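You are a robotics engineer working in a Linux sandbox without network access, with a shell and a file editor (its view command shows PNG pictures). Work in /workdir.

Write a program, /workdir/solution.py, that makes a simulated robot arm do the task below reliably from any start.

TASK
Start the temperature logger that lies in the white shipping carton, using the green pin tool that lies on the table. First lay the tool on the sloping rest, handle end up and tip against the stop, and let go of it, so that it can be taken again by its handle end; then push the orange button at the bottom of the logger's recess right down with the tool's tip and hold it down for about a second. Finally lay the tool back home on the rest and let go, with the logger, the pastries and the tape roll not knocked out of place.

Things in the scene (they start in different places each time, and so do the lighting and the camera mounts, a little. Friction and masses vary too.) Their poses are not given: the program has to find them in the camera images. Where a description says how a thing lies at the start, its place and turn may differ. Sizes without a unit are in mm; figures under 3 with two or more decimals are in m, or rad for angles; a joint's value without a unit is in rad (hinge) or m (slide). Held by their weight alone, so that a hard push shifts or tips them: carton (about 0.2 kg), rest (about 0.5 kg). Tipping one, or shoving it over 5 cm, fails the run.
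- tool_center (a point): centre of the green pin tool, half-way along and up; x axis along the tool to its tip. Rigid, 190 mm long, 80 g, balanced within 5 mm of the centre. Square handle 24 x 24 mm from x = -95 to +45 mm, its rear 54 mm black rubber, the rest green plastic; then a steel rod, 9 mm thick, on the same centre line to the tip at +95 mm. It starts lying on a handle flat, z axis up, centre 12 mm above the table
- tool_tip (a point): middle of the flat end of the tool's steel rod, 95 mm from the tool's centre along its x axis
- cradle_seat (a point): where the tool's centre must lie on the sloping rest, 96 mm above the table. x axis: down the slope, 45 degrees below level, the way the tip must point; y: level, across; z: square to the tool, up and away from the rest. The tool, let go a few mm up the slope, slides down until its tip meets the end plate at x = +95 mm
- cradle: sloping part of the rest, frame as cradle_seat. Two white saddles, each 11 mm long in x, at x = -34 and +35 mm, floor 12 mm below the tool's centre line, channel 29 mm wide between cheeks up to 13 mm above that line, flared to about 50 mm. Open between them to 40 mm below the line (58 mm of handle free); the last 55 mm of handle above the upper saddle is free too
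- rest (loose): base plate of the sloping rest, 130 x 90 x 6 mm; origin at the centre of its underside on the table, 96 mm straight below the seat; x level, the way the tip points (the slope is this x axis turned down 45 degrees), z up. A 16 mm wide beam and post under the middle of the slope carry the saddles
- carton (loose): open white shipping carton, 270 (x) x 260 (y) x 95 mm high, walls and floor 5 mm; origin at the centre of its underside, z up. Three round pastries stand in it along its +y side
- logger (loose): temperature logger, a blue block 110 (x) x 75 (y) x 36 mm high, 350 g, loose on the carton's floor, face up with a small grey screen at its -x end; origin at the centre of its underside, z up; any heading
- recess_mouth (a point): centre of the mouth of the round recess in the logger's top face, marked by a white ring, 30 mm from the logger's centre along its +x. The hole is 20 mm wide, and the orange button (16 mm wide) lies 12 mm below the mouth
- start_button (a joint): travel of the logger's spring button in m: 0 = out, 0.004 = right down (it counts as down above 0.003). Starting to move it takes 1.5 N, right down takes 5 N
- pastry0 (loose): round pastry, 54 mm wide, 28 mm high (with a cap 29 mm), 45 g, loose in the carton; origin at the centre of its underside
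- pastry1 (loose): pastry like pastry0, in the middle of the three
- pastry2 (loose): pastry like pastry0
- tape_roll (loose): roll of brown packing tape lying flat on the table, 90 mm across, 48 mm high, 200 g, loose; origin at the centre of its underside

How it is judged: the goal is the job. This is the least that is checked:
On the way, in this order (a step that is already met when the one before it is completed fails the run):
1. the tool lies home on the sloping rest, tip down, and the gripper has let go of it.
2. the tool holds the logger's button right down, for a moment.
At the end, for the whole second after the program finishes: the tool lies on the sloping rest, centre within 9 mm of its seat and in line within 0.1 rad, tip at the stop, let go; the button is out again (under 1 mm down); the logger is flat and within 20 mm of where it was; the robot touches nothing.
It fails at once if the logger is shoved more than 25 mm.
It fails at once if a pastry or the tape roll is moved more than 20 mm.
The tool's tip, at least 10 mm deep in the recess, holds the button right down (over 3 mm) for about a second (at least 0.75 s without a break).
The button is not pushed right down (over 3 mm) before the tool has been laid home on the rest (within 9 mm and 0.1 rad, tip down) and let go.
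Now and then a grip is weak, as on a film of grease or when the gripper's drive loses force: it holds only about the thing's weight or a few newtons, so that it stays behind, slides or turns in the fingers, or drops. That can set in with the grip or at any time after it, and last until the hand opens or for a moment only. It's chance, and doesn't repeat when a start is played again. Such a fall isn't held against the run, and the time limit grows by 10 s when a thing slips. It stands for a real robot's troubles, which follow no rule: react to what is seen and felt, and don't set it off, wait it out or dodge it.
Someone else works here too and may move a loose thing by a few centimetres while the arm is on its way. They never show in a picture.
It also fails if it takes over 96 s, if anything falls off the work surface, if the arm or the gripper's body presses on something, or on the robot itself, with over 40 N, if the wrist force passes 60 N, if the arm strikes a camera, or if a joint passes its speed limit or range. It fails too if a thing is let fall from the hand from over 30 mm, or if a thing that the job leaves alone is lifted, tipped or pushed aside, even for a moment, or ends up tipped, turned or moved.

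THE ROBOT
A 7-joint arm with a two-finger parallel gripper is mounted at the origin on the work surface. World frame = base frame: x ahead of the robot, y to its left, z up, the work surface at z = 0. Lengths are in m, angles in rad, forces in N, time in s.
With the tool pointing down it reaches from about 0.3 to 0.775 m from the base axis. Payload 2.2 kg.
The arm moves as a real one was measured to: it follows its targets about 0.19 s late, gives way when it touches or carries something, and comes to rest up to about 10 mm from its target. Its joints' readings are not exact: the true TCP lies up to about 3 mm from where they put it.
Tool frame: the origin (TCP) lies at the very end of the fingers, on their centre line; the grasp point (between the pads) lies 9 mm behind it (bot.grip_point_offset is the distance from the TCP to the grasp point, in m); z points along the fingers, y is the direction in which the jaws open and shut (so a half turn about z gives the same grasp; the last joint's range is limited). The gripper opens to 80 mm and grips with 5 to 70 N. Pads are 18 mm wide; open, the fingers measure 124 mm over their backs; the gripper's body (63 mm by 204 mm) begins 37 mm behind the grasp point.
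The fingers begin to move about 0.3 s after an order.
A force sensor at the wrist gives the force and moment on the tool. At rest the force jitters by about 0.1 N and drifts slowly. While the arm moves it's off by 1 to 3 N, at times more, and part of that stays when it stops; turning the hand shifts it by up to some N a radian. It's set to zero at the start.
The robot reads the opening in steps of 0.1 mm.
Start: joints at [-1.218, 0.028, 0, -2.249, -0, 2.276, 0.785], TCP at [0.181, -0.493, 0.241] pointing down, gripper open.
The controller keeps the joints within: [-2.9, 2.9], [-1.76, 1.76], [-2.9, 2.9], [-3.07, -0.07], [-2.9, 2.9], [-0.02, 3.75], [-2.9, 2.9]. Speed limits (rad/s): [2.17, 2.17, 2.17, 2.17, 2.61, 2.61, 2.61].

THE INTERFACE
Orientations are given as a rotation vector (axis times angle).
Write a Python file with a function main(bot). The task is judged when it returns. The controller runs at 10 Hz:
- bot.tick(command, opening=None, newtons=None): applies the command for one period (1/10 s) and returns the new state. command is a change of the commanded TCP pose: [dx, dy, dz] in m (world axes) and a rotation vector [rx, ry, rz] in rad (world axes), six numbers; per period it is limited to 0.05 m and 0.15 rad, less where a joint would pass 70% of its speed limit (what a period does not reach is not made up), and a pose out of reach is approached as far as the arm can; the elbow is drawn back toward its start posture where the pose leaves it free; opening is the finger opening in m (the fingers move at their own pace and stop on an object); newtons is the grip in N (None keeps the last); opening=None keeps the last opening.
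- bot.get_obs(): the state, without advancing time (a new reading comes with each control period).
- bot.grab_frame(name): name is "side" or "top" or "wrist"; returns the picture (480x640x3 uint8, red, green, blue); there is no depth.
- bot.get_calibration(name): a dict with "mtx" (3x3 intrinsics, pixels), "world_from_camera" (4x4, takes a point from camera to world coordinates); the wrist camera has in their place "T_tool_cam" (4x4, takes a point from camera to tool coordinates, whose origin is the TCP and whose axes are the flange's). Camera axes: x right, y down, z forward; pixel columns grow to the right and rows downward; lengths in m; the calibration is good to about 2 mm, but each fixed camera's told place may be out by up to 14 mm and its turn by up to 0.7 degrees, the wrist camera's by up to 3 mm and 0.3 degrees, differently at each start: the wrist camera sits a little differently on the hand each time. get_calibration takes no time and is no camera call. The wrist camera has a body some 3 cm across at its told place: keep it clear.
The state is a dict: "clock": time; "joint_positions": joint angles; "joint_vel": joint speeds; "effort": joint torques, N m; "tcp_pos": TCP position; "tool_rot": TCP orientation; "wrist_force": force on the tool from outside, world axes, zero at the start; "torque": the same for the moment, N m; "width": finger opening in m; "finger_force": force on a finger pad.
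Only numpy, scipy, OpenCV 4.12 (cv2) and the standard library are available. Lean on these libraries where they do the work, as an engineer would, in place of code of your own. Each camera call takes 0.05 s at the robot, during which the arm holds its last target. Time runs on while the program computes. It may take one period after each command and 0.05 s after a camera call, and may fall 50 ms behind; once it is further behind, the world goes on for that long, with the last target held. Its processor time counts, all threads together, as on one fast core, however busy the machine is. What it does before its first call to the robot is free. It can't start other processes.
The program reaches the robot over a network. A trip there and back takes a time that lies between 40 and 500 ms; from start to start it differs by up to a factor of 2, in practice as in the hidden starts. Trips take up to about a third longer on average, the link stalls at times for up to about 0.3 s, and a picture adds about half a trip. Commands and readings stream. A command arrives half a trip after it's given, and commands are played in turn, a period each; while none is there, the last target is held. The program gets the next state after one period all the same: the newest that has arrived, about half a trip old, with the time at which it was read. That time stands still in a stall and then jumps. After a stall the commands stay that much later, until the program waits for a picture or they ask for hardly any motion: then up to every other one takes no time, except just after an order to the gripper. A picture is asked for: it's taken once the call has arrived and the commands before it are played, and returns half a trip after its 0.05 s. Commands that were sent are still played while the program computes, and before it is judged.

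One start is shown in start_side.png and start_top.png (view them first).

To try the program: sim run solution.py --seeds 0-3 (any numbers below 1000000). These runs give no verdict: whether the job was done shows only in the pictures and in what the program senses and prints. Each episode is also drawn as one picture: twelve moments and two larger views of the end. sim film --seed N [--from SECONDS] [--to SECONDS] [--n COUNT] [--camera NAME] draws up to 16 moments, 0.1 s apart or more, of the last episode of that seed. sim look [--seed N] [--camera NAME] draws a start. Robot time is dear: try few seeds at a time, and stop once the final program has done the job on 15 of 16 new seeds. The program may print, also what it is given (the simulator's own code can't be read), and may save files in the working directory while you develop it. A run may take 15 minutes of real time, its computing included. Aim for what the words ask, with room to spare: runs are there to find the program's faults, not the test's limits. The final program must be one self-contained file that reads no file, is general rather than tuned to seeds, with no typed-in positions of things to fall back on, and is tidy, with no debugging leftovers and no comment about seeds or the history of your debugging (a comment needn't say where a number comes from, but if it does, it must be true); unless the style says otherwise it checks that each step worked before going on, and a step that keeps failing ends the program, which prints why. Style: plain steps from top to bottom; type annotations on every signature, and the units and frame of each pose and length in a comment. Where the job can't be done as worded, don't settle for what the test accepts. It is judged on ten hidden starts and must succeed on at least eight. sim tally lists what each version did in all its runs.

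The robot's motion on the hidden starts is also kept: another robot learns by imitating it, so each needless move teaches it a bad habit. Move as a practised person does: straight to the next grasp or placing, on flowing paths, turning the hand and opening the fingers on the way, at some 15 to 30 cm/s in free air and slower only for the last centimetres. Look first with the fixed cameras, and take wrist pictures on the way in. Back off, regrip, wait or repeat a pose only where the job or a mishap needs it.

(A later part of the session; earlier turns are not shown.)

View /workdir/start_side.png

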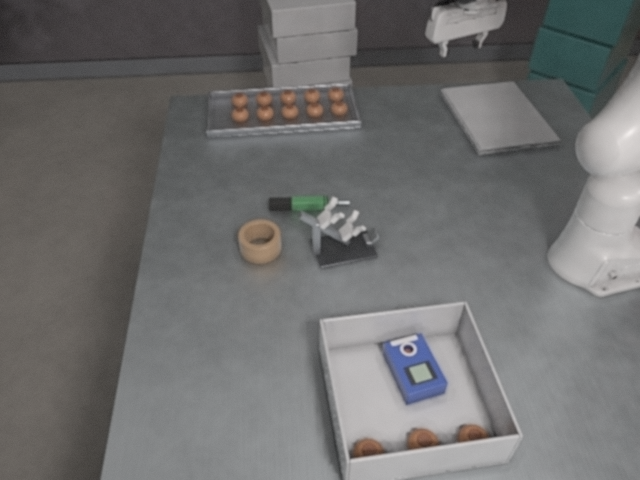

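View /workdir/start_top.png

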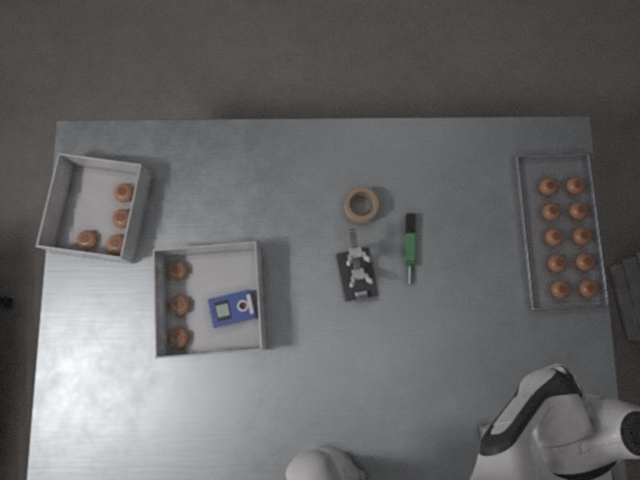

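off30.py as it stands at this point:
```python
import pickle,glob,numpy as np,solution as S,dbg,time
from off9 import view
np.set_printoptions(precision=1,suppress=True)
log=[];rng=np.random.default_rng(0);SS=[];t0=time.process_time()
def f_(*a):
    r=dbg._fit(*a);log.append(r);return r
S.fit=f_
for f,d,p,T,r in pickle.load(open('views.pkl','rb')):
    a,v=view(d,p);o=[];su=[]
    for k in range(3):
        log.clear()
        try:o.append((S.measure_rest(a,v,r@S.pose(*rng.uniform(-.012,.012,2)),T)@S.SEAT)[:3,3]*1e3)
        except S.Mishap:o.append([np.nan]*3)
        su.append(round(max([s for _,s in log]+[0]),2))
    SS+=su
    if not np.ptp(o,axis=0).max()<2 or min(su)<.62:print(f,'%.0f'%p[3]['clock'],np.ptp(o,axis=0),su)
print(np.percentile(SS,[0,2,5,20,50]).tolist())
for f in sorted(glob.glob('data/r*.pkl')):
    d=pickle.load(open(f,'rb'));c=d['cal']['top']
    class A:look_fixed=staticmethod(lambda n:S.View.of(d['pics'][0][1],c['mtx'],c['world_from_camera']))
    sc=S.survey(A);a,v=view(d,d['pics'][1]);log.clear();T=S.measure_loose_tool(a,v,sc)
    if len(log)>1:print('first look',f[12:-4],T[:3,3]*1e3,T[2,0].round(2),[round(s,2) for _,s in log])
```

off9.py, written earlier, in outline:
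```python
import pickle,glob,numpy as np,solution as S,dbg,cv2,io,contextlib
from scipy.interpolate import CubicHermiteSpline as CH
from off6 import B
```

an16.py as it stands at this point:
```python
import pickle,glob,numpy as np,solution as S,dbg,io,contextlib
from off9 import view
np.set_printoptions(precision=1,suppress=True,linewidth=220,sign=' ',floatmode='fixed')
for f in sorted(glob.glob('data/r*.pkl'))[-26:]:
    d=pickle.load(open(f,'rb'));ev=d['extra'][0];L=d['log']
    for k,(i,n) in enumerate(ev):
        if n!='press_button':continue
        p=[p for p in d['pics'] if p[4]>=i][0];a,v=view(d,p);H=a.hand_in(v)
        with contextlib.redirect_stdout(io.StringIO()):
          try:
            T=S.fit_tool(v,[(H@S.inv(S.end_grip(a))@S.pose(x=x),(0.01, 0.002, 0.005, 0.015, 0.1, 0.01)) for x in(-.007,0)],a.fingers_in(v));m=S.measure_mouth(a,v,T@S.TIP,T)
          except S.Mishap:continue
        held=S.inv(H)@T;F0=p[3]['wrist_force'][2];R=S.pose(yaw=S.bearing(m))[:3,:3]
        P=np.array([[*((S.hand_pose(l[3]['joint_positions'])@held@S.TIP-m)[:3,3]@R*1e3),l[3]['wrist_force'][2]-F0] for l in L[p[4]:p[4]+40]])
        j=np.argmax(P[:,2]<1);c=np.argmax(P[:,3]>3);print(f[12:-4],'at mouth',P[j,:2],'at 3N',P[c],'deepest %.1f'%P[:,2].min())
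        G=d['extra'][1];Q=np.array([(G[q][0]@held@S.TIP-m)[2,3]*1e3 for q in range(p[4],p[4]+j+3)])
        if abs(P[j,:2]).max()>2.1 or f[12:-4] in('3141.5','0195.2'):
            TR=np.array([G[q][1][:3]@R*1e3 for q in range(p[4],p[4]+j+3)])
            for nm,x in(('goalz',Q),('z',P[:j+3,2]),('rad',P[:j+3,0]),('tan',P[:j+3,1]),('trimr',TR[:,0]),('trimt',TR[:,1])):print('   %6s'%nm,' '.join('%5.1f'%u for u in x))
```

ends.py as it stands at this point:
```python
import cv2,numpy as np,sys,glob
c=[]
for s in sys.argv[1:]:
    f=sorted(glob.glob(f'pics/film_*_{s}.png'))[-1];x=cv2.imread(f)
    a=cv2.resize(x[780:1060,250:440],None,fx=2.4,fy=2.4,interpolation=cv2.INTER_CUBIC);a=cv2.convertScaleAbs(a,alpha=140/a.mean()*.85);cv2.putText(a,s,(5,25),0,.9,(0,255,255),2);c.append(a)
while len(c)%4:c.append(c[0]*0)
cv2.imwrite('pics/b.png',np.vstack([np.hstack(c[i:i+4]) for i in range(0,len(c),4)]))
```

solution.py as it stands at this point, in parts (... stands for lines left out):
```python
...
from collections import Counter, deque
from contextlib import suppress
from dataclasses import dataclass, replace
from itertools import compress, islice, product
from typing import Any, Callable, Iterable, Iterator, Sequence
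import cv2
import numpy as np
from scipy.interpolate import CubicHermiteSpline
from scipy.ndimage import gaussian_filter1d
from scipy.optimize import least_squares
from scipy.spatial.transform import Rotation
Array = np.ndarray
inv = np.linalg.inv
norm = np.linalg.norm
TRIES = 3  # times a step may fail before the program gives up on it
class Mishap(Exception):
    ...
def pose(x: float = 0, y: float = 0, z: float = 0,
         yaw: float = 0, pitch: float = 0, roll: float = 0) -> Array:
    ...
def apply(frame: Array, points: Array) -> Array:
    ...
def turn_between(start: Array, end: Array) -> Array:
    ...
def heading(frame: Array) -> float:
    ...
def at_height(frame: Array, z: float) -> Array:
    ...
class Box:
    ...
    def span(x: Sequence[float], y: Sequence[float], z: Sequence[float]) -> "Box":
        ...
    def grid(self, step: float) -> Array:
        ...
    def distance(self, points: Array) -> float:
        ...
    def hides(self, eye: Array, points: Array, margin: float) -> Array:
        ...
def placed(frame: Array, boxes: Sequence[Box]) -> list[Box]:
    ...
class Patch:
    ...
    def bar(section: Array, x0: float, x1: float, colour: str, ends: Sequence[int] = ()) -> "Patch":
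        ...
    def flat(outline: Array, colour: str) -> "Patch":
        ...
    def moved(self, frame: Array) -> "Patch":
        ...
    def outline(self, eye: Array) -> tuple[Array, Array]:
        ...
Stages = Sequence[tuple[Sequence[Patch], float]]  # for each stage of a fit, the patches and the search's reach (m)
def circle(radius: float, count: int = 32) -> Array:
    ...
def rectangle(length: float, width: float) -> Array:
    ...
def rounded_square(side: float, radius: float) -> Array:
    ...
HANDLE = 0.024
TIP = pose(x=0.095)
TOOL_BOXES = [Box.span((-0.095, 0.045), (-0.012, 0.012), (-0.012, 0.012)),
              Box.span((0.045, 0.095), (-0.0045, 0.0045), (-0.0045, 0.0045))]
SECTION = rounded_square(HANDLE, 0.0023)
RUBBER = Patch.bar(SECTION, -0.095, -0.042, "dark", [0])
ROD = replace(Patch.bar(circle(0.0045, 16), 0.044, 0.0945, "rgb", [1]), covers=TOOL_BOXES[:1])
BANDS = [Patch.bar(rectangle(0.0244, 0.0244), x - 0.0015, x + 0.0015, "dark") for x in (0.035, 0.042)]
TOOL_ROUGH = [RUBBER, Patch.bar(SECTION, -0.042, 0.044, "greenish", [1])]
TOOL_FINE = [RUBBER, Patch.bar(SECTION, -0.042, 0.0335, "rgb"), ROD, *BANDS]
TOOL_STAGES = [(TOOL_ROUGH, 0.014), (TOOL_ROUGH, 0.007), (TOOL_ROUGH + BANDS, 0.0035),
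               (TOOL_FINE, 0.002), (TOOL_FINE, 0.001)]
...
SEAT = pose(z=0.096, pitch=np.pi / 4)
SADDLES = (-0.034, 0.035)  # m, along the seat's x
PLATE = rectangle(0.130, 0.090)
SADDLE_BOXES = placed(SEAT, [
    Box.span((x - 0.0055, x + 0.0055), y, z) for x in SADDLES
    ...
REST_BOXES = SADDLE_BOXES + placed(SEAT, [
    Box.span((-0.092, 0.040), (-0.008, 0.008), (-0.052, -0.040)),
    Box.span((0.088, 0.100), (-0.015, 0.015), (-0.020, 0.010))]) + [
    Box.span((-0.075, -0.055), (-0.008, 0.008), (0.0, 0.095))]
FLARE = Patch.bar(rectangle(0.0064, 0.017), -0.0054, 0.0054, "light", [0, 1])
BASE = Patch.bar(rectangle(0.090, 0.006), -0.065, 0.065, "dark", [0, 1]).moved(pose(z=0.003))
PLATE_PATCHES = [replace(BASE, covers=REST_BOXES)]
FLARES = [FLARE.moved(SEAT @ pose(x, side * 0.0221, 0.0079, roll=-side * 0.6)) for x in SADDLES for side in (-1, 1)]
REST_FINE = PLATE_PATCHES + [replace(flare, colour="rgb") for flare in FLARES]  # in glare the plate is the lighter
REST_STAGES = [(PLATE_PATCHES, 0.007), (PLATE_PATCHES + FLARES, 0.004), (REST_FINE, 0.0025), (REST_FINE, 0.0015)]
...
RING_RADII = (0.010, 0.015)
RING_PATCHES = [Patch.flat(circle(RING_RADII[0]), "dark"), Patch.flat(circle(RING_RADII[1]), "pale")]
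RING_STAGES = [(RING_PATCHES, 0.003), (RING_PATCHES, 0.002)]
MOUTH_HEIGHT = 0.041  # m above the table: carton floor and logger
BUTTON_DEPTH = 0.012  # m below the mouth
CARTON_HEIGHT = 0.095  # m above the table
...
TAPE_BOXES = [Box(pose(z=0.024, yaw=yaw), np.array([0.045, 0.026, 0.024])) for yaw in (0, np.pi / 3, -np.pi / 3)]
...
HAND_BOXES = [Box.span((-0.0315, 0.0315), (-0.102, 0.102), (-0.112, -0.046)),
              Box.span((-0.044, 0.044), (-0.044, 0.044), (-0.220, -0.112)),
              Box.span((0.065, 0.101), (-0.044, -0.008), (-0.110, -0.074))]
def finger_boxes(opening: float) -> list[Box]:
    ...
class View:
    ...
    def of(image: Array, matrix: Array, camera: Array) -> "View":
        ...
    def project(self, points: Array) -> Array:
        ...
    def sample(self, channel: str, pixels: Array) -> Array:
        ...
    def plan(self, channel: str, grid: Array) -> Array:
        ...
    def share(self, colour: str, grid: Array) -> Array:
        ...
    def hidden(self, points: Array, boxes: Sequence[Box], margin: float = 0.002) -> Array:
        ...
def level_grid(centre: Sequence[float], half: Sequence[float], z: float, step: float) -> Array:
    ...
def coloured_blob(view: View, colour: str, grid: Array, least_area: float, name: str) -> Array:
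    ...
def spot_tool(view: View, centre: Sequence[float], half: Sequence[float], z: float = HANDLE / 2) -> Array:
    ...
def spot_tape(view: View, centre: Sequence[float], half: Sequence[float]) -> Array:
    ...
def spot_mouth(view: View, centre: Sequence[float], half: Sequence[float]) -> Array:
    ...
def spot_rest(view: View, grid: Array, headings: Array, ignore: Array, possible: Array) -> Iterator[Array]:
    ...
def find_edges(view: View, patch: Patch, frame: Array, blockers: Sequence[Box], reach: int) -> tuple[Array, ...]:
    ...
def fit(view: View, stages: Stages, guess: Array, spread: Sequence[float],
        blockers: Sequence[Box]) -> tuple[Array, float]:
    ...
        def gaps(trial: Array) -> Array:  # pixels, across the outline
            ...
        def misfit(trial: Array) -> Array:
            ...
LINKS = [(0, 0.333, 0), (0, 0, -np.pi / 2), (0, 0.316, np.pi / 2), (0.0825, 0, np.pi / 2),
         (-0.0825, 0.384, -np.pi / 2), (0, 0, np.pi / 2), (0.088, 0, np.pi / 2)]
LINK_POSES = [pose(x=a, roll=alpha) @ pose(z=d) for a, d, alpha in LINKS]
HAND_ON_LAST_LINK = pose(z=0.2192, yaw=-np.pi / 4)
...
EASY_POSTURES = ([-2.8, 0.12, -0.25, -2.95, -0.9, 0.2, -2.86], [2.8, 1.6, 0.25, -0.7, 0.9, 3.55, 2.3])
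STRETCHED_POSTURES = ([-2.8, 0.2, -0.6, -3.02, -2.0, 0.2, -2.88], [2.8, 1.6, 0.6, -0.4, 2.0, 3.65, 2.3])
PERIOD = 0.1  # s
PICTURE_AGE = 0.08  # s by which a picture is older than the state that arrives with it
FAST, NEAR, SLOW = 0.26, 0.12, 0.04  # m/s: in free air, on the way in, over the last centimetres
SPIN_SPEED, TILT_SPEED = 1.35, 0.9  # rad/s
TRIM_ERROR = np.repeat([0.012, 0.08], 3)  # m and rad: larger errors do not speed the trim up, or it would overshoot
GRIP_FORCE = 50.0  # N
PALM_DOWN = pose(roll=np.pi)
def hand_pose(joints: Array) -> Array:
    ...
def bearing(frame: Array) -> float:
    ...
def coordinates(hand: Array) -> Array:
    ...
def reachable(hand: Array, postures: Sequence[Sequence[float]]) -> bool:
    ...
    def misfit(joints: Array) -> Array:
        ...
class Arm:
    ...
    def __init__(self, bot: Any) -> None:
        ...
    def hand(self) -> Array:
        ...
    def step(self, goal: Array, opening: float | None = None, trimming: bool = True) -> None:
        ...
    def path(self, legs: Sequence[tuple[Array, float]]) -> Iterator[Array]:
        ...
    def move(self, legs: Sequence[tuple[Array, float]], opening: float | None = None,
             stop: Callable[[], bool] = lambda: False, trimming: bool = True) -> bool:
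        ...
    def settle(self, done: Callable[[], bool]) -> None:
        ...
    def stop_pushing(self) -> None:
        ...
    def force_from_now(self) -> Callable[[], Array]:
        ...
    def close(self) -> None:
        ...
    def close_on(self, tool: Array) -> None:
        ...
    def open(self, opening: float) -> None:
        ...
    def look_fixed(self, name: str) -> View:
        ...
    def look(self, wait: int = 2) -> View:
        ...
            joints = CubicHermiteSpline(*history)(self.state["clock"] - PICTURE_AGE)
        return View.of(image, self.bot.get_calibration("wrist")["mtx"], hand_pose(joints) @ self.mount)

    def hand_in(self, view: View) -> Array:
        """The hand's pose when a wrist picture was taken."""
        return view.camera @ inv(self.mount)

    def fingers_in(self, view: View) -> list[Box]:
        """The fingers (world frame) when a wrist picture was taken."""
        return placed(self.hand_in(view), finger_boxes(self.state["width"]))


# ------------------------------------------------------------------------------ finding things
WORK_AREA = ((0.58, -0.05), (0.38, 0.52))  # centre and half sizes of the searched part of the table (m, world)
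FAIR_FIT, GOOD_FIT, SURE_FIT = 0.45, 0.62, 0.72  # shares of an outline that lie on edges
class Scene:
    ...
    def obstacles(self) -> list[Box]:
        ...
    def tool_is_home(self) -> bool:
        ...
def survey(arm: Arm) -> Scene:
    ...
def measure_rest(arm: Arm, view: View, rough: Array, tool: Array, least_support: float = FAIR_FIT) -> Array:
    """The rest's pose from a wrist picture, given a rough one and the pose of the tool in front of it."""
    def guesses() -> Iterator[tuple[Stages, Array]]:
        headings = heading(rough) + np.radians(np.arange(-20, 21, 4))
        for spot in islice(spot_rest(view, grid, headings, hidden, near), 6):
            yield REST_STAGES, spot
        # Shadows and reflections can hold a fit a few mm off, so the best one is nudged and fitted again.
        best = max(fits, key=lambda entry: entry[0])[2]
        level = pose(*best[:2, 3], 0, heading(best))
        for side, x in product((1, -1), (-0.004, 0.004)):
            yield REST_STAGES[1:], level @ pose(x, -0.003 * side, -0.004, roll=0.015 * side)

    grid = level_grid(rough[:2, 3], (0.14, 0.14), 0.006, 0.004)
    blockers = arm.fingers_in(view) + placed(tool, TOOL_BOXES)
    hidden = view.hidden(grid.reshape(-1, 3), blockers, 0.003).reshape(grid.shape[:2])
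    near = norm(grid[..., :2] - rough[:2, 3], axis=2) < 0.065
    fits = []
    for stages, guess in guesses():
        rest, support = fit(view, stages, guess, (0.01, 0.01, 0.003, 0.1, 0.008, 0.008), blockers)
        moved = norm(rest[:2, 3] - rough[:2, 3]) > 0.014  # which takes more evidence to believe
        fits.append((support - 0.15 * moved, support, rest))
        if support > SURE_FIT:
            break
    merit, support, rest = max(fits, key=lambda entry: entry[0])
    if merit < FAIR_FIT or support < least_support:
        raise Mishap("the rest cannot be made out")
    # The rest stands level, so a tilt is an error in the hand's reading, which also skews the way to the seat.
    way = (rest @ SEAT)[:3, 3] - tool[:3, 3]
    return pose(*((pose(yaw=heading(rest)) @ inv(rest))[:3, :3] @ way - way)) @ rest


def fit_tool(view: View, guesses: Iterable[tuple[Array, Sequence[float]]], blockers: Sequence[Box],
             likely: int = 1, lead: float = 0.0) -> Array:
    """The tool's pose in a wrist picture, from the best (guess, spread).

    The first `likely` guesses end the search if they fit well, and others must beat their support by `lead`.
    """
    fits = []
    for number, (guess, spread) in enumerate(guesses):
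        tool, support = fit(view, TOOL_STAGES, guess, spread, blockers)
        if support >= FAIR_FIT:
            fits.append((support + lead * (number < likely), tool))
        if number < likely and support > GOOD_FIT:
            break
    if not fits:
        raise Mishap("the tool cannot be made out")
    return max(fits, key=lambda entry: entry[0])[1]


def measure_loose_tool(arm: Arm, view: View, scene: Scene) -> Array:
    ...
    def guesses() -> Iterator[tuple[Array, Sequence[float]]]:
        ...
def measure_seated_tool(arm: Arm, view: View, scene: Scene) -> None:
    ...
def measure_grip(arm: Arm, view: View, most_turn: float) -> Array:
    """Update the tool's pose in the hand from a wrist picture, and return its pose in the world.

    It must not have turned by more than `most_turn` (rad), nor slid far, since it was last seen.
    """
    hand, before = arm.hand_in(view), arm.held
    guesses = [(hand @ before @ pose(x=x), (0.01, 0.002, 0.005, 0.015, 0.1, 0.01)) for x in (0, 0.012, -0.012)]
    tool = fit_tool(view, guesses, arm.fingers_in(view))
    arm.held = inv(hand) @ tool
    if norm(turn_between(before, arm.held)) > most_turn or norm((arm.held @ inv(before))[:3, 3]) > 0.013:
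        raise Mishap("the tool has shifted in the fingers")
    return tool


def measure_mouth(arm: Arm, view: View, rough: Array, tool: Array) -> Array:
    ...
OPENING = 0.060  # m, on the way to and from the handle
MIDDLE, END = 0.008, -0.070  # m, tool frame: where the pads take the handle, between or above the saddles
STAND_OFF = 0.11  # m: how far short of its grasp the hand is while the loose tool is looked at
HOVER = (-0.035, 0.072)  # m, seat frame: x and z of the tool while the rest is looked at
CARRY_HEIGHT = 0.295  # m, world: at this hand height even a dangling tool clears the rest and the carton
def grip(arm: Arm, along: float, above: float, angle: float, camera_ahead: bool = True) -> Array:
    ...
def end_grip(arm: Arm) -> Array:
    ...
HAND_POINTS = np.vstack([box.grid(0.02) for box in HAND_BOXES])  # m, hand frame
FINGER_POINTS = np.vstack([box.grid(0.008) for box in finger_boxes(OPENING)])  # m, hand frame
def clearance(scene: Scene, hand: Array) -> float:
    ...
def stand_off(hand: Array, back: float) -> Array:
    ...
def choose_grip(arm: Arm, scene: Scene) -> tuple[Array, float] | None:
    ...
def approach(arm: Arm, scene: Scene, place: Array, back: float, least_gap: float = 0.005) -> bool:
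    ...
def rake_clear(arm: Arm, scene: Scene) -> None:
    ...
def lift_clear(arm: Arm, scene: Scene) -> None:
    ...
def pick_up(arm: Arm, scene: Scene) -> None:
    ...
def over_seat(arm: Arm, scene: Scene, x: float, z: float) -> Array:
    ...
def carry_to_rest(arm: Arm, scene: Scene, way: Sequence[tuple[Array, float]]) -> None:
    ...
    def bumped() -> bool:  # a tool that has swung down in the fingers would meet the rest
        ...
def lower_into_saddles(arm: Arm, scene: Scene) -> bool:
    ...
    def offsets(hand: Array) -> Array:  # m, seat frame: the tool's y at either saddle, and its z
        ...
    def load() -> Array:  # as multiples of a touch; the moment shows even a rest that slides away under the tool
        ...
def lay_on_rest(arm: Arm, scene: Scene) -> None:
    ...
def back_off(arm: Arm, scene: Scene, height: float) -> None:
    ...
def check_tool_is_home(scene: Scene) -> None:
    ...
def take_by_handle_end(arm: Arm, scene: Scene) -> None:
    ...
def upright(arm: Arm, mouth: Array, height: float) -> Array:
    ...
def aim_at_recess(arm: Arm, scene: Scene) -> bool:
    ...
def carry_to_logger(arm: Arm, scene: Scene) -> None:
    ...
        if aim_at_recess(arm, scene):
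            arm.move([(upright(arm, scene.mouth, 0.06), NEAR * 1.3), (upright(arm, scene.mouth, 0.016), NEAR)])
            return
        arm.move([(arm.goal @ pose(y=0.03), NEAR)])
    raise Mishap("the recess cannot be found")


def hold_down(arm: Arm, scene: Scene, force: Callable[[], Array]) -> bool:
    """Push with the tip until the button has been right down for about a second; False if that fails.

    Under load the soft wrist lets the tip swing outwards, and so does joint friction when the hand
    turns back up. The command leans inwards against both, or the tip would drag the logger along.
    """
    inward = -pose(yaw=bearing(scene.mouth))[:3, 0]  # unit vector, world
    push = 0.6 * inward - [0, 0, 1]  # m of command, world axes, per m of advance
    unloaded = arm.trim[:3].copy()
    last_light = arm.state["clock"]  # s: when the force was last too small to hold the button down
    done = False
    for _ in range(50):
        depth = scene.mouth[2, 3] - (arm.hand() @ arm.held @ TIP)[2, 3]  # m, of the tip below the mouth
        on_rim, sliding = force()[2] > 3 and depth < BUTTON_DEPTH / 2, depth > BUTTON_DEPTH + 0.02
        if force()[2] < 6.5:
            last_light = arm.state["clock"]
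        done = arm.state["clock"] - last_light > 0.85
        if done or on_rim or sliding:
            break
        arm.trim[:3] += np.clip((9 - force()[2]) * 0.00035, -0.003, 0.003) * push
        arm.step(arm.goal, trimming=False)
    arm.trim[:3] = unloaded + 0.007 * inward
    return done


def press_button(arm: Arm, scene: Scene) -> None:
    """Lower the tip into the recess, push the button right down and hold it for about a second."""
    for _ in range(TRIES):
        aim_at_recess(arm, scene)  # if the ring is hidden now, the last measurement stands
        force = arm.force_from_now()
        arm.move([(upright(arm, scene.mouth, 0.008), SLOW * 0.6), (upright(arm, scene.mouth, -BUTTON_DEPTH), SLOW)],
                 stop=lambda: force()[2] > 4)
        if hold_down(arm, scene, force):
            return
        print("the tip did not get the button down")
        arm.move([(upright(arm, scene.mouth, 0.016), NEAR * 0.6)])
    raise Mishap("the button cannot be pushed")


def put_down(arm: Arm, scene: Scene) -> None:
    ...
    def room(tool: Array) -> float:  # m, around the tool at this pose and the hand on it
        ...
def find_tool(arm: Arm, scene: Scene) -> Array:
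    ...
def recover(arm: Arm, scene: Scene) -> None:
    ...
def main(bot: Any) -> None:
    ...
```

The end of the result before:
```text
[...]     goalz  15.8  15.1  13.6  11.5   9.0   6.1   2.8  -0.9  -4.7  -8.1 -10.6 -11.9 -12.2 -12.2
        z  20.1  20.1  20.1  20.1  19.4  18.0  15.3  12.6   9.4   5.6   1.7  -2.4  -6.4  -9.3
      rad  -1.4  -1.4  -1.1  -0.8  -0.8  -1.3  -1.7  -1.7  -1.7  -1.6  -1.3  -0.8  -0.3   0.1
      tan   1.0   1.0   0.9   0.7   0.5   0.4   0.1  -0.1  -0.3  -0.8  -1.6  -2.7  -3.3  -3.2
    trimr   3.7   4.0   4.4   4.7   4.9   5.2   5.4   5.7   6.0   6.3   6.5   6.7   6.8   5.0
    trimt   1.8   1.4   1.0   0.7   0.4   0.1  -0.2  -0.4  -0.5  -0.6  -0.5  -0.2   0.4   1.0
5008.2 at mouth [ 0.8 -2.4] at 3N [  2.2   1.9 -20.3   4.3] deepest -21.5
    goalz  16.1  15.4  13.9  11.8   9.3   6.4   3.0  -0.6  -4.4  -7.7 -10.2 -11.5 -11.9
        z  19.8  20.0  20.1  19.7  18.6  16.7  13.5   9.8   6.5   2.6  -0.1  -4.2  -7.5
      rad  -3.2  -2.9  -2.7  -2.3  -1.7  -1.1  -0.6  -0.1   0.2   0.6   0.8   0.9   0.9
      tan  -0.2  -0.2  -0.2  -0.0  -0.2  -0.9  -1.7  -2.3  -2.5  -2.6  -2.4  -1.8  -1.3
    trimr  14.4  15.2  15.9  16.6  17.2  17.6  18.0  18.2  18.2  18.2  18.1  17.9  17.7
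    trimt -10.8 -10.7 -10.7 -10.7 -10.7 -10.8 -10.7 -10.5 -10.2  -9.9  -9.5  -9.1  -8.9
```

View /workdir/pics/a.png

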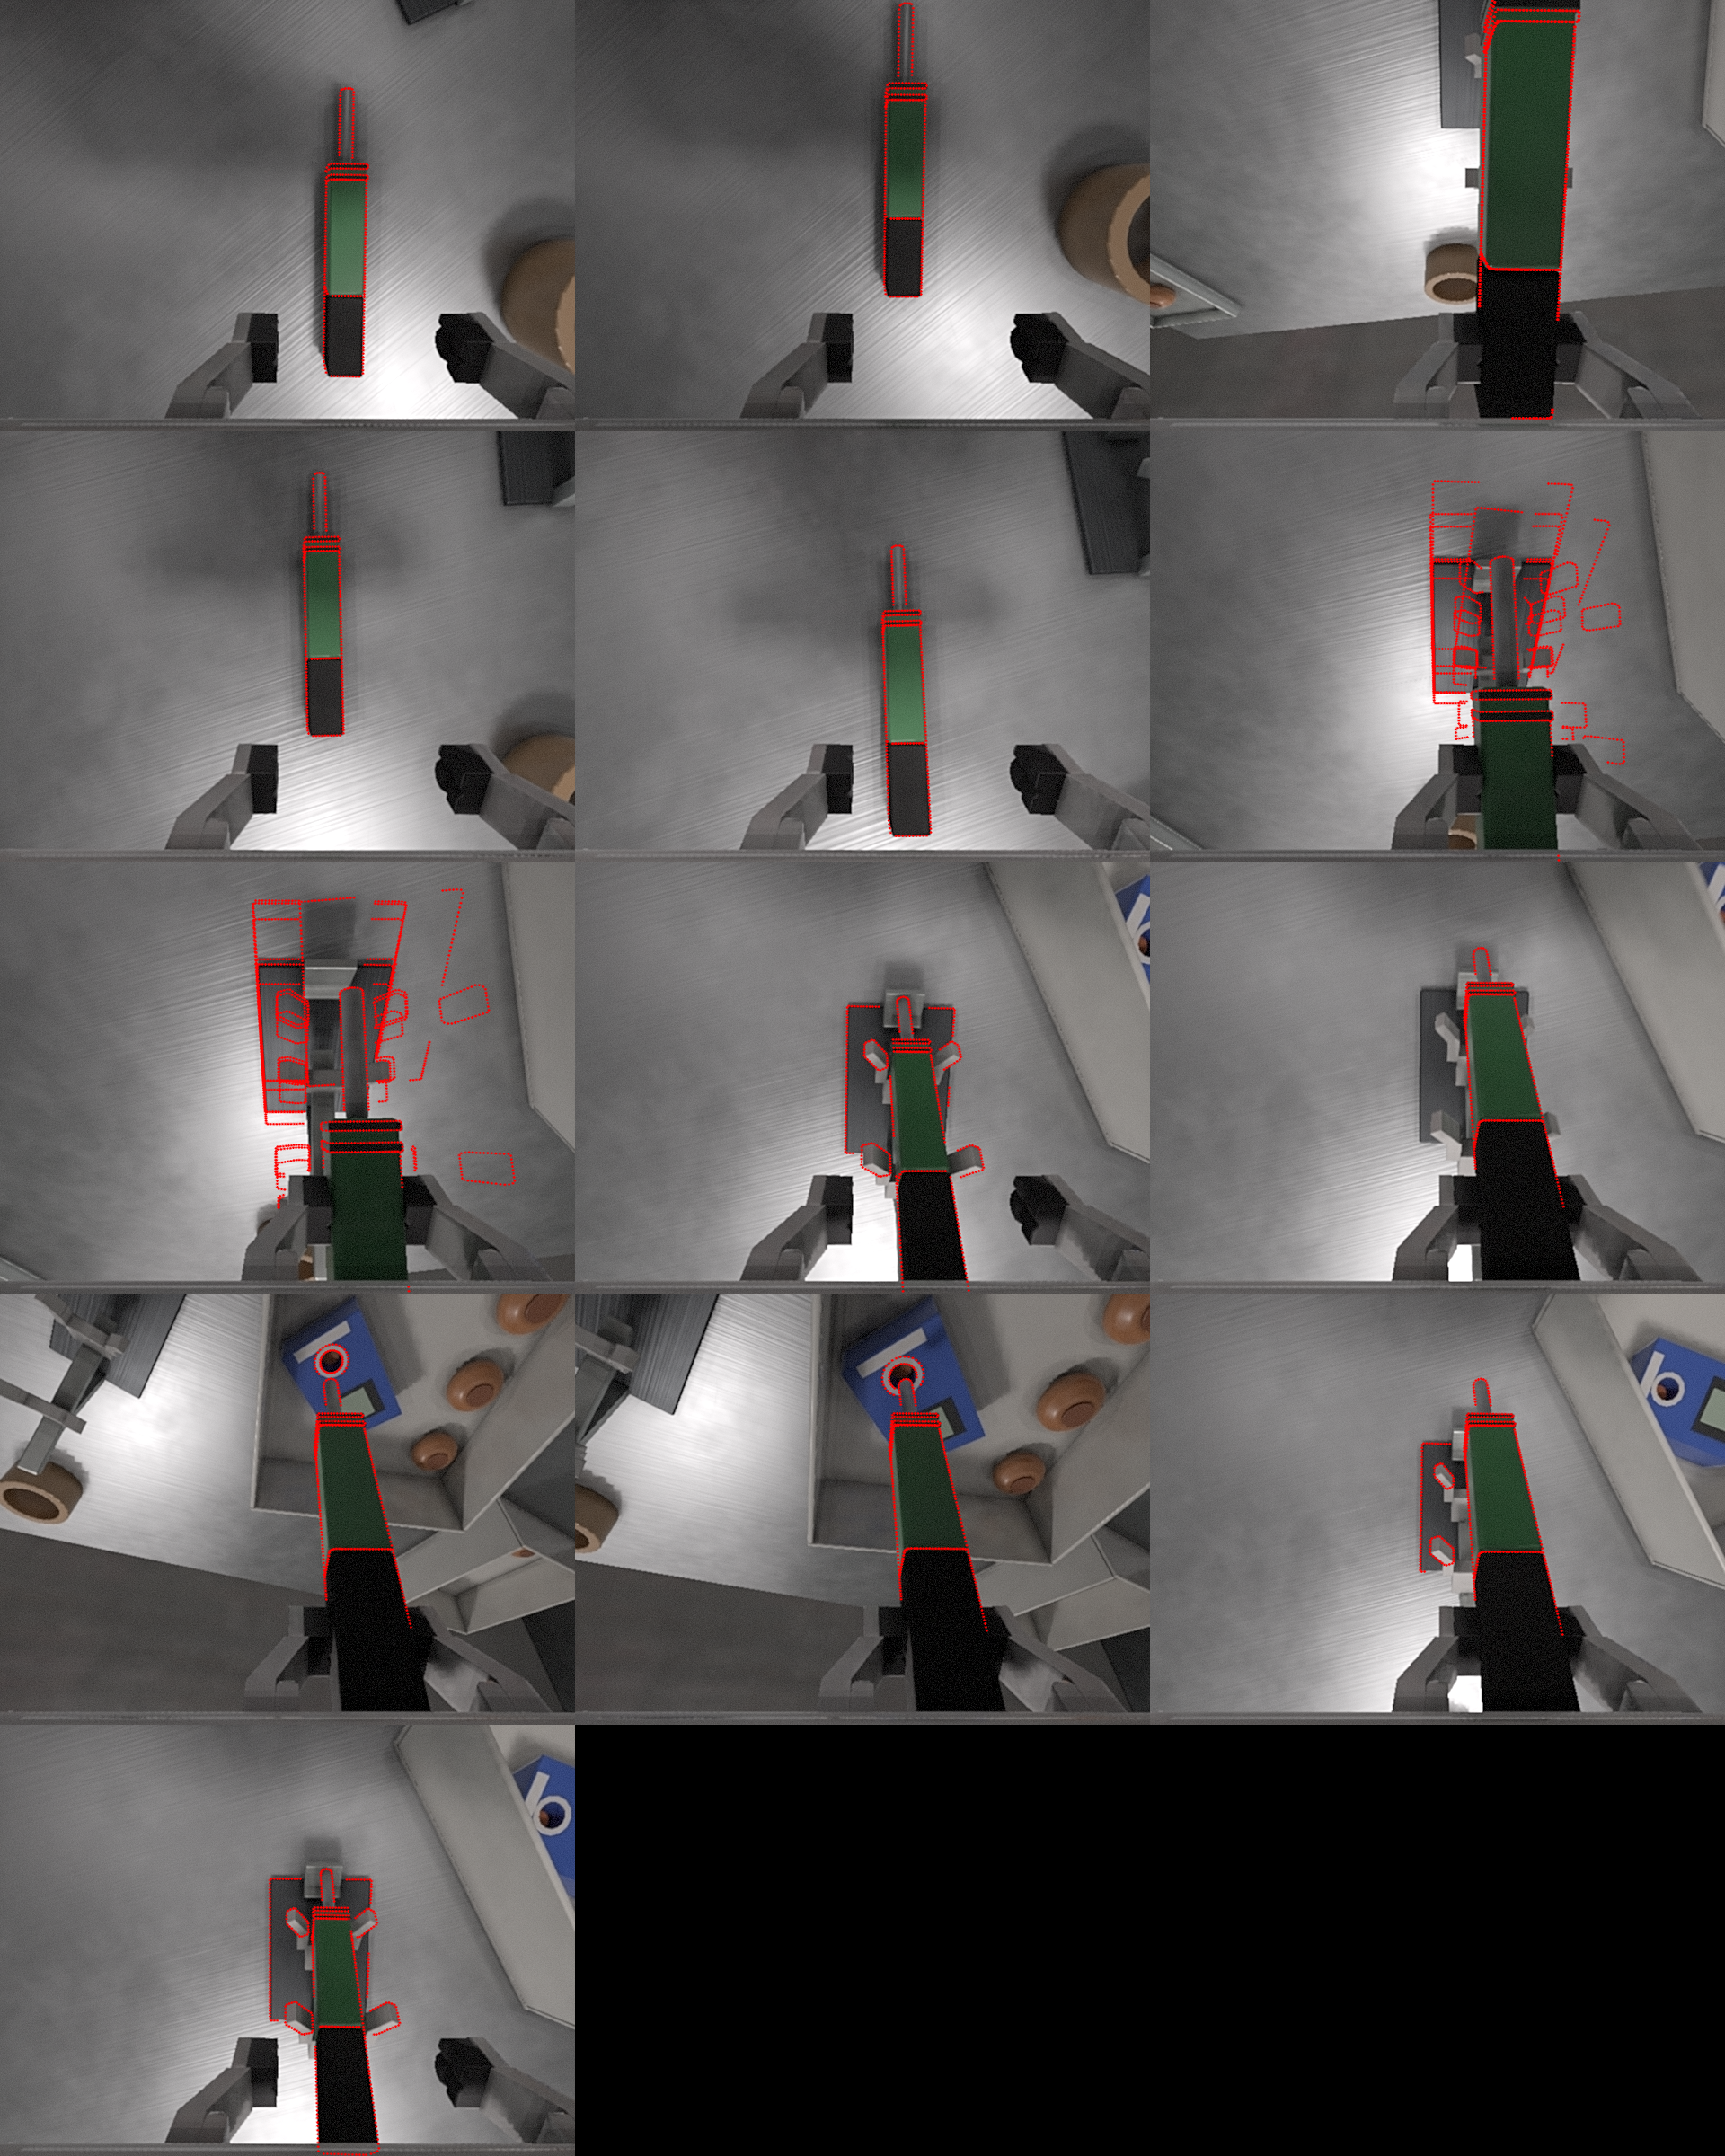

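```bash
cd /workdir && python - <<'E'
s=open('solution.py').read()
s=s.replace('''        """The fingers (world frame) when a wrist picture was taken."""
        return placed(self.hand_in(view), finger_boxes(self.state["width"]))''','''        """The fingers and the gripper's body (world frame) when a wrist picture was taken."""
        return placed(self.hand_in(view), finger_boxes(self.state["width"]) + HAND_BOXES[:1])''')
s=s.replace("fingers_in","gripper_in")
s=s.replace("def hold_down(",'''def lower_into_recess(arm: Arm, scene: Scene, force: Callable[[], Array]) -> bool:
    """Lower the tip through the recess's mouth to the button; False if it lands on the rim."""
    def offset(hand: Array) -> Array:  # m, world axes: from the mouth to the tip
        return (hand @ arm.held @ TIP - scene.mouth)[:3, 3]

    now, waited = offset(arm.hand()), 0
    for goal in arm.path([(upright(arm, scene.mouth, -0.002), SLOW * 0.7),
                          (upright(arm, scene.mouth, -BUTTON_DEPTH), SLOW)]):
        while True:
            arm.step(goal)
            before, now = now, offset(arm.hand())
            inside = now[2] < -BUTTON_DEPTH / 2
            if force()[2] > (4 if inside else 2.5):
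                arm.stop_pushing()
                return inside
            # Just above the mouth, the tip waits briefly unless it is in line and staying so.
            in_line = now[2] < 0.012 and norm([now[:2], (now + 3 * (now - before))[:2]], axis=1).max() < 0.003
            if in_line or waited == 15 or not 0.003 < offset(goal)[2] < 0.007:
                break
            waited += 1
    return True


def hold_down(''')
old=s[s.index("        arm.move([(upright(arm, scene.mouth, 0.008), SLOW * 0.6)"):s.index('        print("the tip did not get')]
s=s.replace(old,'''        if lower_into_recess(arm, scene, force) and hold_down(arm, scene, force):
            return
''')
open('solution.py','w').write(s)
E
awk 'length>120' solution.py; sed -i 's/fingers_in/gripper_in/g' off30.py off21.py an16.py an13.py an15.py; python off30.py
cat > off31.py <<'E'
import pickle,glob,numpy as np,solution as S,dbg
from off9 import view
sp=(0.01, 0.002, 0.005, 0.015, 0.1, 0.01);D=[]
for f,d,p,T,r in pickle.load(open('cases.pkl','rb')):
    a,v=view(d,p);b=a.gripper_in(v);x=dbg._fit(v,S.TOOL_STAGES,T,sp,b);y=dbg._fit(v,S.TOOL_STAGES,T,sp,b[:-1]);D.append((x[1]-y[1],np.abs(x[0]-y[0])[:3,3].max()*1e3))
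print(np.percentile(D,[0,50,100],axis=0))
d=pickle.load(open(sorted(glob.glob('data/r*.pkl'))[-1],'rb'));a,v=view(d,d['pics'][3]);g=S.pose(.4688,-.0156,.1622,*np.radians([163.8,41.7,0]))
S.fit(v,S.TOOL_STAGES,g,sp,a.gripper_in(v))
for pt in S.TOOL_FINE:
    P,px,n,fo,le=S.find_edges(v,pt,g,a.gripper_in(v),4);print(pt.colour,le.sum(),fo[le].sum(),(~le).sum(),fo[~le].sum())
E
python off31.py
```

```text
9712.2s 47 [1.6 2.6 0.9] [0.54, 0.6, 0.54]
3731.2h 33 [12.2  5.9  2.1] [0.81, 0.81, 0.48]
[0.48, 0.65, 0.71, 0.76, 0.83]
first look 8909.4 [ 486.2 -404.7   11.5] -0.12 [0.53, 0.0, 0.69, 0.69, 0.4, 0.74, 0.39, 0.68, 0.4, 0.77, 0.37, 0.37, 0.48, 0.2, 0.15]
first look 3139.8 [ 412.7 -430.2    9.2] -0.0 [0.55, 0.0, 0.0, 0.64, 0.37, 0.61, 0.39, 0.6, 0.35, 0.45, 0.36, 0.56, 0.27, 0.1, 0.18]
first look 4137.1 [ 556.2 -261.    11.4] -0.0 [0.55, 0.0, 0.4, 0.6, 0.26, 0.68, 0.41, 0.55, 0.17, 0.55, 0.27, 0.35, 0.15, 0.21, 0.16]
[[-0.057  0.   ]
 [ 0.     0.002]
 [ 0.064  2.159]]
   fit tool pos [472.8 -14.8 159.9] ypr [163.9  41.4  -1. ] d [-1.2 -1.9 -4.2] [ 0.1 -0.3 -1.1] sup 0.39
dark 32 32 30 30
rgb 138 138 61 40
rgb 0 0 0 0
dark 5 3 64 12
dark 2 2 14 14
```

```bash
cd /workdir && python - <<'E'
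s=open('solution.py').read()
s=s.replace('''        """The fingers and the gripper's body (world frame) when a wrist picture was taken."""
        return placed(self.hand_in(view), finger_boxes(self.state["width"]) + HAND_BOXES[:1])''','''        """The fingers (world frame) when a wrist picture was taken."""
        return placed(self.hand_in(view), finger_boxes(self.state["width"]))''').replace("gripper_in","fingers_in")
open('solution.py','w').write(s)
E
sed -i 's/gripper_in/fingers_in/g' off30.py off21.py an16.py an13.py an15.py
cat > off31.py <<'E'
import pickle,glob,numpy as np,solution as S,dbg,cv2
from dataclasses import replace
from off9 import view
np.set_printoptions(precision=2,suppress=True,linewidth=200)
sp=(0.01, 0.002, 0.005, 0.015, 0.1, 0.01)
d=pickle.load(open(sorted(glob.glob('data/r*.pkl'))[-1],'rb'));p=[p for p in d['pics'] if 11<p[3]['clock']<12.2][0];g=S.pose(.4688,-.0156,.1622,*np.radians([163.8,41.7,0]))
a,v=view(d,p);S.fit(v,S.TOOL_STAGES,g,sp,a.fingers_in(v));im,pp=dbg.FITS[-1];o=cv2.convertScaleAbs(cv2.resize(im[:,330:520,::-1],None,fx=2.2,fy=2.2),alpha=3);o2=o.copy()
for u in pp:cv2.circle(o,tuple(np.round((u+.5-[330,0])*2.2).astype(int)),1,(0,0,255),-1)
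cv2.imwrite('pics/b.png',np.hstack([o2,o]))
C=[('451',d,p,g,None)]+pickle.load(open('cases.pkl','rb'));V=[view(d,p) for f,d,p,T,r in C]
for col in('dark','rgb','grey'):
    if col=='grey':
        for a,v in V:v.channels['grey']=-v.channels['light']-v.channels['green']
    F=S.TOOL_FINE[:3]+[replace(b,colour=col) for b in S.BANDS];st=S.TOOL_STAGES[:4]+[(F,.001)];R=[]
    for (f,d,p,T,r),(a,v) in zip(C,V):
        x=dbg._fit(v,st,T,sp,a.fingers_in(v));w=[dbg._fit(v,st[3:],T@S.pose(q),sp,a.fingers_in(v))[1] for q in(-.007,.007)];R.append((x[1],np.abs(x[0]-T)[:3,3].max()*1e3,max(w)))
    R=np.array(R);print(col,R[0],np.percentile(R[1:],[0,5,50,95,100],axis=0).T.round(2).tolist())
E
python off31.py
```

View /workdir/pics/b.png

```text
   fit tool pos [472.4 -14.9 160.2] ypr [163.1  43.2  -1.5] d [-1.1 -1.6 -3.7] [-0.5  1.5 -1. ] sup 0.42
dark [0.42 3.61 0.2 ] [[0.7, 0.75, 0.83, 0.93, 0.94], [0.01, 0.01, 0.16, 1.13, 2.28], [0.37, 0.39, 0.46, 0.63, 0.87]]
rgb [0.47 3.55 0.25] [[0.72, 0.75, 0.86, 0.93, 0.94], [0.02, 0.04, 0.18, 1.17, 2.25], [0.35, 0.4, 0.53, 0.63, 0.89]]
grey [0.43 3.67 0.19] [[0.7, 0.75, 0.83, 0.93, 0.94], [0.01, 0.02, 0.19, 1.05, 2.29], [0.36, 0.39, 0.46, 0.63, 0.87]]
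```

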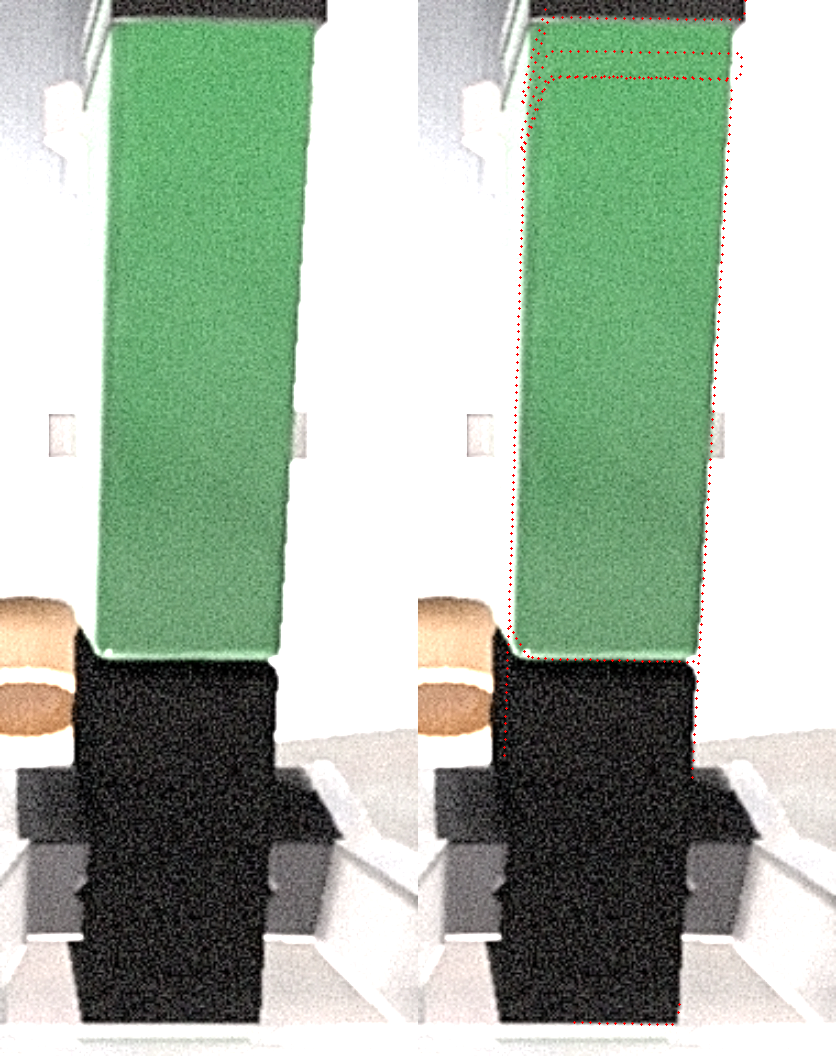

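```bash
cd /workdir && cat > off31.py <<'E'
import pickle,glob,numpy as np,solution as S,dbg,cv2
from off9 import view
np.set_printoptions(precision=2,suppress=True,linewidth=200)
d=pickle.load(open(sorted(glob.glob('data/r*.pkl'))[-1],'rb'));p=[p for p in d['pics'] if 11<p[3]['clock']<12.2][0]
g=S.pose(.4688,-.0156,.1622,*np.radians([163.8,41.7,0]))@S.inv(S.pose(0,-.0019,-.0045,*np.radians([-.5,-.1,.3])))
a,v=view(d,p);rng=np.random.default_rng(0)
for st in(S.TOOL_STAGES[2:],S.TOOL_STAGES[3:],[(S.TOOL_FINE,.004)]+S.TOOL_STAGES[3:],[(S.TOOL_FINE,.007),(S.TOOL_FINE,.0035)]+S.TOOL_STAGES[3:]):
    print([round(dbg._fit(v,st,g@S.pose(*rng.uniform(-.002,.002,3)*(k>0)),(0.01, 0.002, 0.005, 0.015, 0.1, 0.01),a.fingers_in(v))[1],2) for k in range(12)])
print([round(dbg._fit(v,S.TOOL_STAGES,g@S.pose(z=z),(0.01, 0.002, 0.005, 0.015, 0.1, 0.01),a.fingers_in(v))[1],2) for z in(.003,.006,.01)])
E
python off31.py
```

```text
[0.8, 0.79, 0.8, 0.79, 0.79, 0.8, 0.77, 0.77, 0.83, 0.79, 0.77, 0.77]
[0.87, 0.87, 0.86, 0.87, 0.46, 0.86, 0.86, 0.78, 0.66, 0.87, 0.85, 0.36]
[0.87, 0.87, 0.77, 0.77, 0.87, 0.77, 0.79, 0.87, 0.82, 0.77, 0.79, 0.87]
[0.78, 0.79, 0.77, 0.79, 0.77, 0.79, 0.79, 0.77, 0.79, 0.79, 0.79, 0.79]
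[0.43, 0.77, 0.77]
```

```bash
cd /workdir && python - <<'E'
s=open('solution.py').read()
s=s.replace('''        tool, support = fit(view, TOOL_STAGES, guess, spread, blockers)
''','''        stages = [stage for stage in TOOL_STAGES if stage[1] < 1.5 * spread[0]]  # a close guess needs no wide search
        tool, support = fit(view, stages, guess, spread, blockers)
''')
old='''    guesses = [(hand @ before @ pose(x=x), (0.01, 0.002, 0.005, 0.015, 0.1, 0.01)) for x in (0, 0.012, -0.012)]
'''
assert old in s
s=s.replace(old,'''    guesses = [(hand @ before @ pose(x=x), (slide, 0.002, 0.005, 0.015, 0.1, 0.01))
               for x, slide in [(0, 0.01), (0, 0.004), (0.012, 0.01), (-0.012, 0.01)]]
''')
open('solution.py','w').write(s)
E
awk 'length>120' solution.py; diff v9.py solution.py; echo '# i' >> dev.py; sim run dev.py --seeds 450,451 > o.txt; grep -E 'seed|peaks|offset|caught|mishap|done|room|close by|tip did|press_b|carry_to_r|past' o.txt | cut -c1-150; sed -i 's/\[-26:\]/[-2:]/; s/if abs(P\[j,:2\]).max()>2.1 or .*:$/if 1:/' an16.py; python an16.py | cut -c1-170
```

```text
718c718,719
<         tool, support = fit(view, TOOL_STAGES, guess, spread, blockers)
---
>         stages = [stage for stage in TOOL_STAGES if stage[1] < 1.5 * spread[0]]  # a close guess needs no wide search
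>         tool, support = fit(view, stages, guess, spread, blockers)
764c765,766
<     guesses = [(hand @ before @ pose(x=x), (0.01, 0.002, 0.005, 0.015, 0.1, 0.01)) for x in (0, 0.012, -0.012)]
---
>     guesses = [(hand @ before @ pose(x=x), (slide, 0.002, 0.005, 0.015, 0.1, 0.01))
>                for x, slide in [(0, 0.01), (0, 0.004), (0.012, 0.01), (-0.012, 0.01)]]
1060a1063,1085
> def lower_into_recess(arm: Arm, scene: Scene, force: Callable[[], Array]) -> bool:
>     """Lower the tip through the recess's mouth to the button; False if it lands on the rim."""
>     def offset(hand: Array) -> Array:  # m, world axes: from the mouth to the tip
>         return (hand @ arm.held @ TIP - scene.mouth)[:3, 3]
> 
>     now, waited = offset(arm.hand()), 0
>     for goal in arm.path([(upright(arm, scene.mouth, -0.002), SLOW * 0.7),
>                           (upright(arm, scene.mouth, -BUTTON_DEPTH), SLOW)]):
>         while True:
>             arm.step(goal)
>             before, now = now, offset(arm.hand())
>             inside = now[2] < -BUTTON_DEPTH / 2
>             if force()[2] > (4 if inside else 2.5):
>                 arm.stop_pushing()
>                 return inside
>             # Just above the mouth, the tip waits briefly unless it is in line and staying so.
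>             in_line = now[2] < 0.012 and norm([now[:2], (now + 3 * (now - before))[:2]], axis=1).max() < 0.003
>             if in_line or waited == 15 or not 0.003 < offset(goal)[2] < 0.007:
>                 break
>             waited += 1
>     return True
> 
> 
1091,1093c1116
<         arm.move([(upright(arm, scene.mouth, 0.008), SLOW * 0.6), (upright(arm, scene.mouth, -BUTTON_DEPTH), SLOW)],
<                  stop=lambda: force()[2] > 4)
<         if hold_down(arm, scene, force):
---
>         if lower_into_recess(arm, scene, force) and hold_down(arm, scene, force):
seed 450: ran (39.19 s, 1.52 s of it while the program computed)
  peaks (forces smoothed over 0.04 s; joint_speed as a share of its limit): {'wrist_N': 8.83, 'joint_speed': 0.64}
    7.1 carry_to_rest
       seat offset [-11.1   0.6   3. ]
    21.8 press_button
    26.7 carry_to_rest
       seat offset [-14.3   4.1  13.2]
    the tool caught on the rest
       seat offset [-9.2  0.5  3.3]
    done at 37.5 s: the logger is started and the tool lies home on the rest
seed 451: ran (38.51 s, 2.3 s of it while the program computed)
  peaks (forces smoothed over 0.04 s; joint_speed as a share of its limit): {'wrist_N': 9.83, 'joint_speed': 0.7}
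    seen from close by, the tool needs another approach
    8.8 carry_to_rest
       seat offset [-7.3 -0.3  3.5]
    23.6 press_button
    29.4 carry_to_rest
       seat offset [-9.5 -1.3  3.3]
    done at 37.1 s: the logger is started and the tool lies home on the rest
seed 450 drawn, picture: /workdir/pics/film_121_450.png
seed 451 drawn, picture: /workdir/pics/film_121_451.png
5230.1 at mouth [ 2.8  1.2] at 3N [ -0.7   3.0 -15.2   3.6] deepest -17.1
    goalz  16.4  15.6  13.9  11.5   8.9   6.3   6.3   6.3   6.3   6.3   6.3   6.3   6.3   6.3   6.3   6.3   6.3   6.3   3.8   1.1  -1.8  -5.0  -8.2 -10.6 -11.8 -12.2
        z  20.8  20.9  20.9  20.6  18.7  16.4  13.3  10.2   7.4   6.0   5.7   5.9   6.2   6.5   6.6   6.8   6.8   6.9   6.9   6.9   6.6   5.2   2.8  -0.0  -3.5  -7.1
      rad  -1.0  -0.9  -0.8  -0.6  -1.0  -1.7  -2.0  -2.0  -1.9  -1.5  -0.7   0.0   0.7   1.2   1.7   2.1   2.3   2.4   2.4   2.4   2.5   2.8   2.9   2.8   2.2   1.5
      tan   2.1   2.1   1.9   1.7   1.1   0.3  -0.8  -2.1  -3.1  -3.7  -4.1  -4.1  -3.8  -3.3  -2.6  -1.7  -1.0  -0.5  -0.2   0.0   0.2   0.5   0.8   1.2   1.3   1.1
    trimr   3.9   4.2   4.5   4.7   4.9   5.1   5.4   5.7   6.0   6.3   6.5   6.4   6.3   6.0   5.6   5.1   4.6   4.1   3.5   2.9   2.4   1.8   1.1   0.5  -0.2  -0.7
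    trimt   1.3   0.7   0.0  -0.5  -1.1  -1.5  -1.7  -1.7  -1.5  -1.1  -0.5   0.1   0.8   1.3   1.8   2.1   2.3   2.3   2.2   2.0   1.8   1.5   1.2   0.9   0.6   0.4
5232.9 at mouth [-1.3 -2.2] at 3N [ -4.0   2.2 -18.3   3.7] deepest -19.4
    goalz  15.5  14.5  12.7  10.2   7.5   4.8   4.8   4.8   4.8   4.8   4.8   4.8   4.8   4.8   4.8   4.8   4.8   4.8   4.8   4.8   4.8   2.0  -1.1  -4.4  -7.7 -10.2 -11.
        z  20.3  20.4  20.3  19.5  17.8  15.2  11.8   8.2   6.2   6.2   4.1   4.1   4.2   4.2   4.3   4.4   4.5   4.6   4.7   4.7   4.8   4.8   4.8   4.7   4.4   3.5   1.
      rad  -1.8  -1.4  -1.1  -0.6  -0.1   0.7   1.3   1.7   1.6   1.6   1.3   1.3   1.3   1.4   1.5   1.6   1.8   2.0   2.1   2.3   2.4   2.5   2.5   2.3   2.0   1.1  -0.
      tan  -6.7  -6.6  -6.5  -5.1  -3.0  -1.0   0.6   2.0   3.1   3.1   5.4   5.5   5.3   4.8   4.3   3.2   1.9   0.4  -0.7  -1.7  -2.3  -2.6  -2.6  -2.6  -2.6  -2.8  -2.
    trimr  -1.9  -1.6  -1.5  -1.4  -1.4  -1.6  -1.9  -2.3  -2.8  -3.3  -3.3  -3.7  -4.1  -4.5  -5.0  -5.4  -5.9  -6.4  -6.9  -7.5  -8.1  -8.7  -9.3  -9.9 -10.5 -11.0 -11.
    trimt   6.3   7.5   8.6   9.8  10.6  11.0  10.9  10.6  10.0   9.3   9.3   8.2   7.1   6.1   5.2   4.4   3.9   3.6   3.6   3.9   4.3   4.9   5.5   6.2   6.8   7.3   7.
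```

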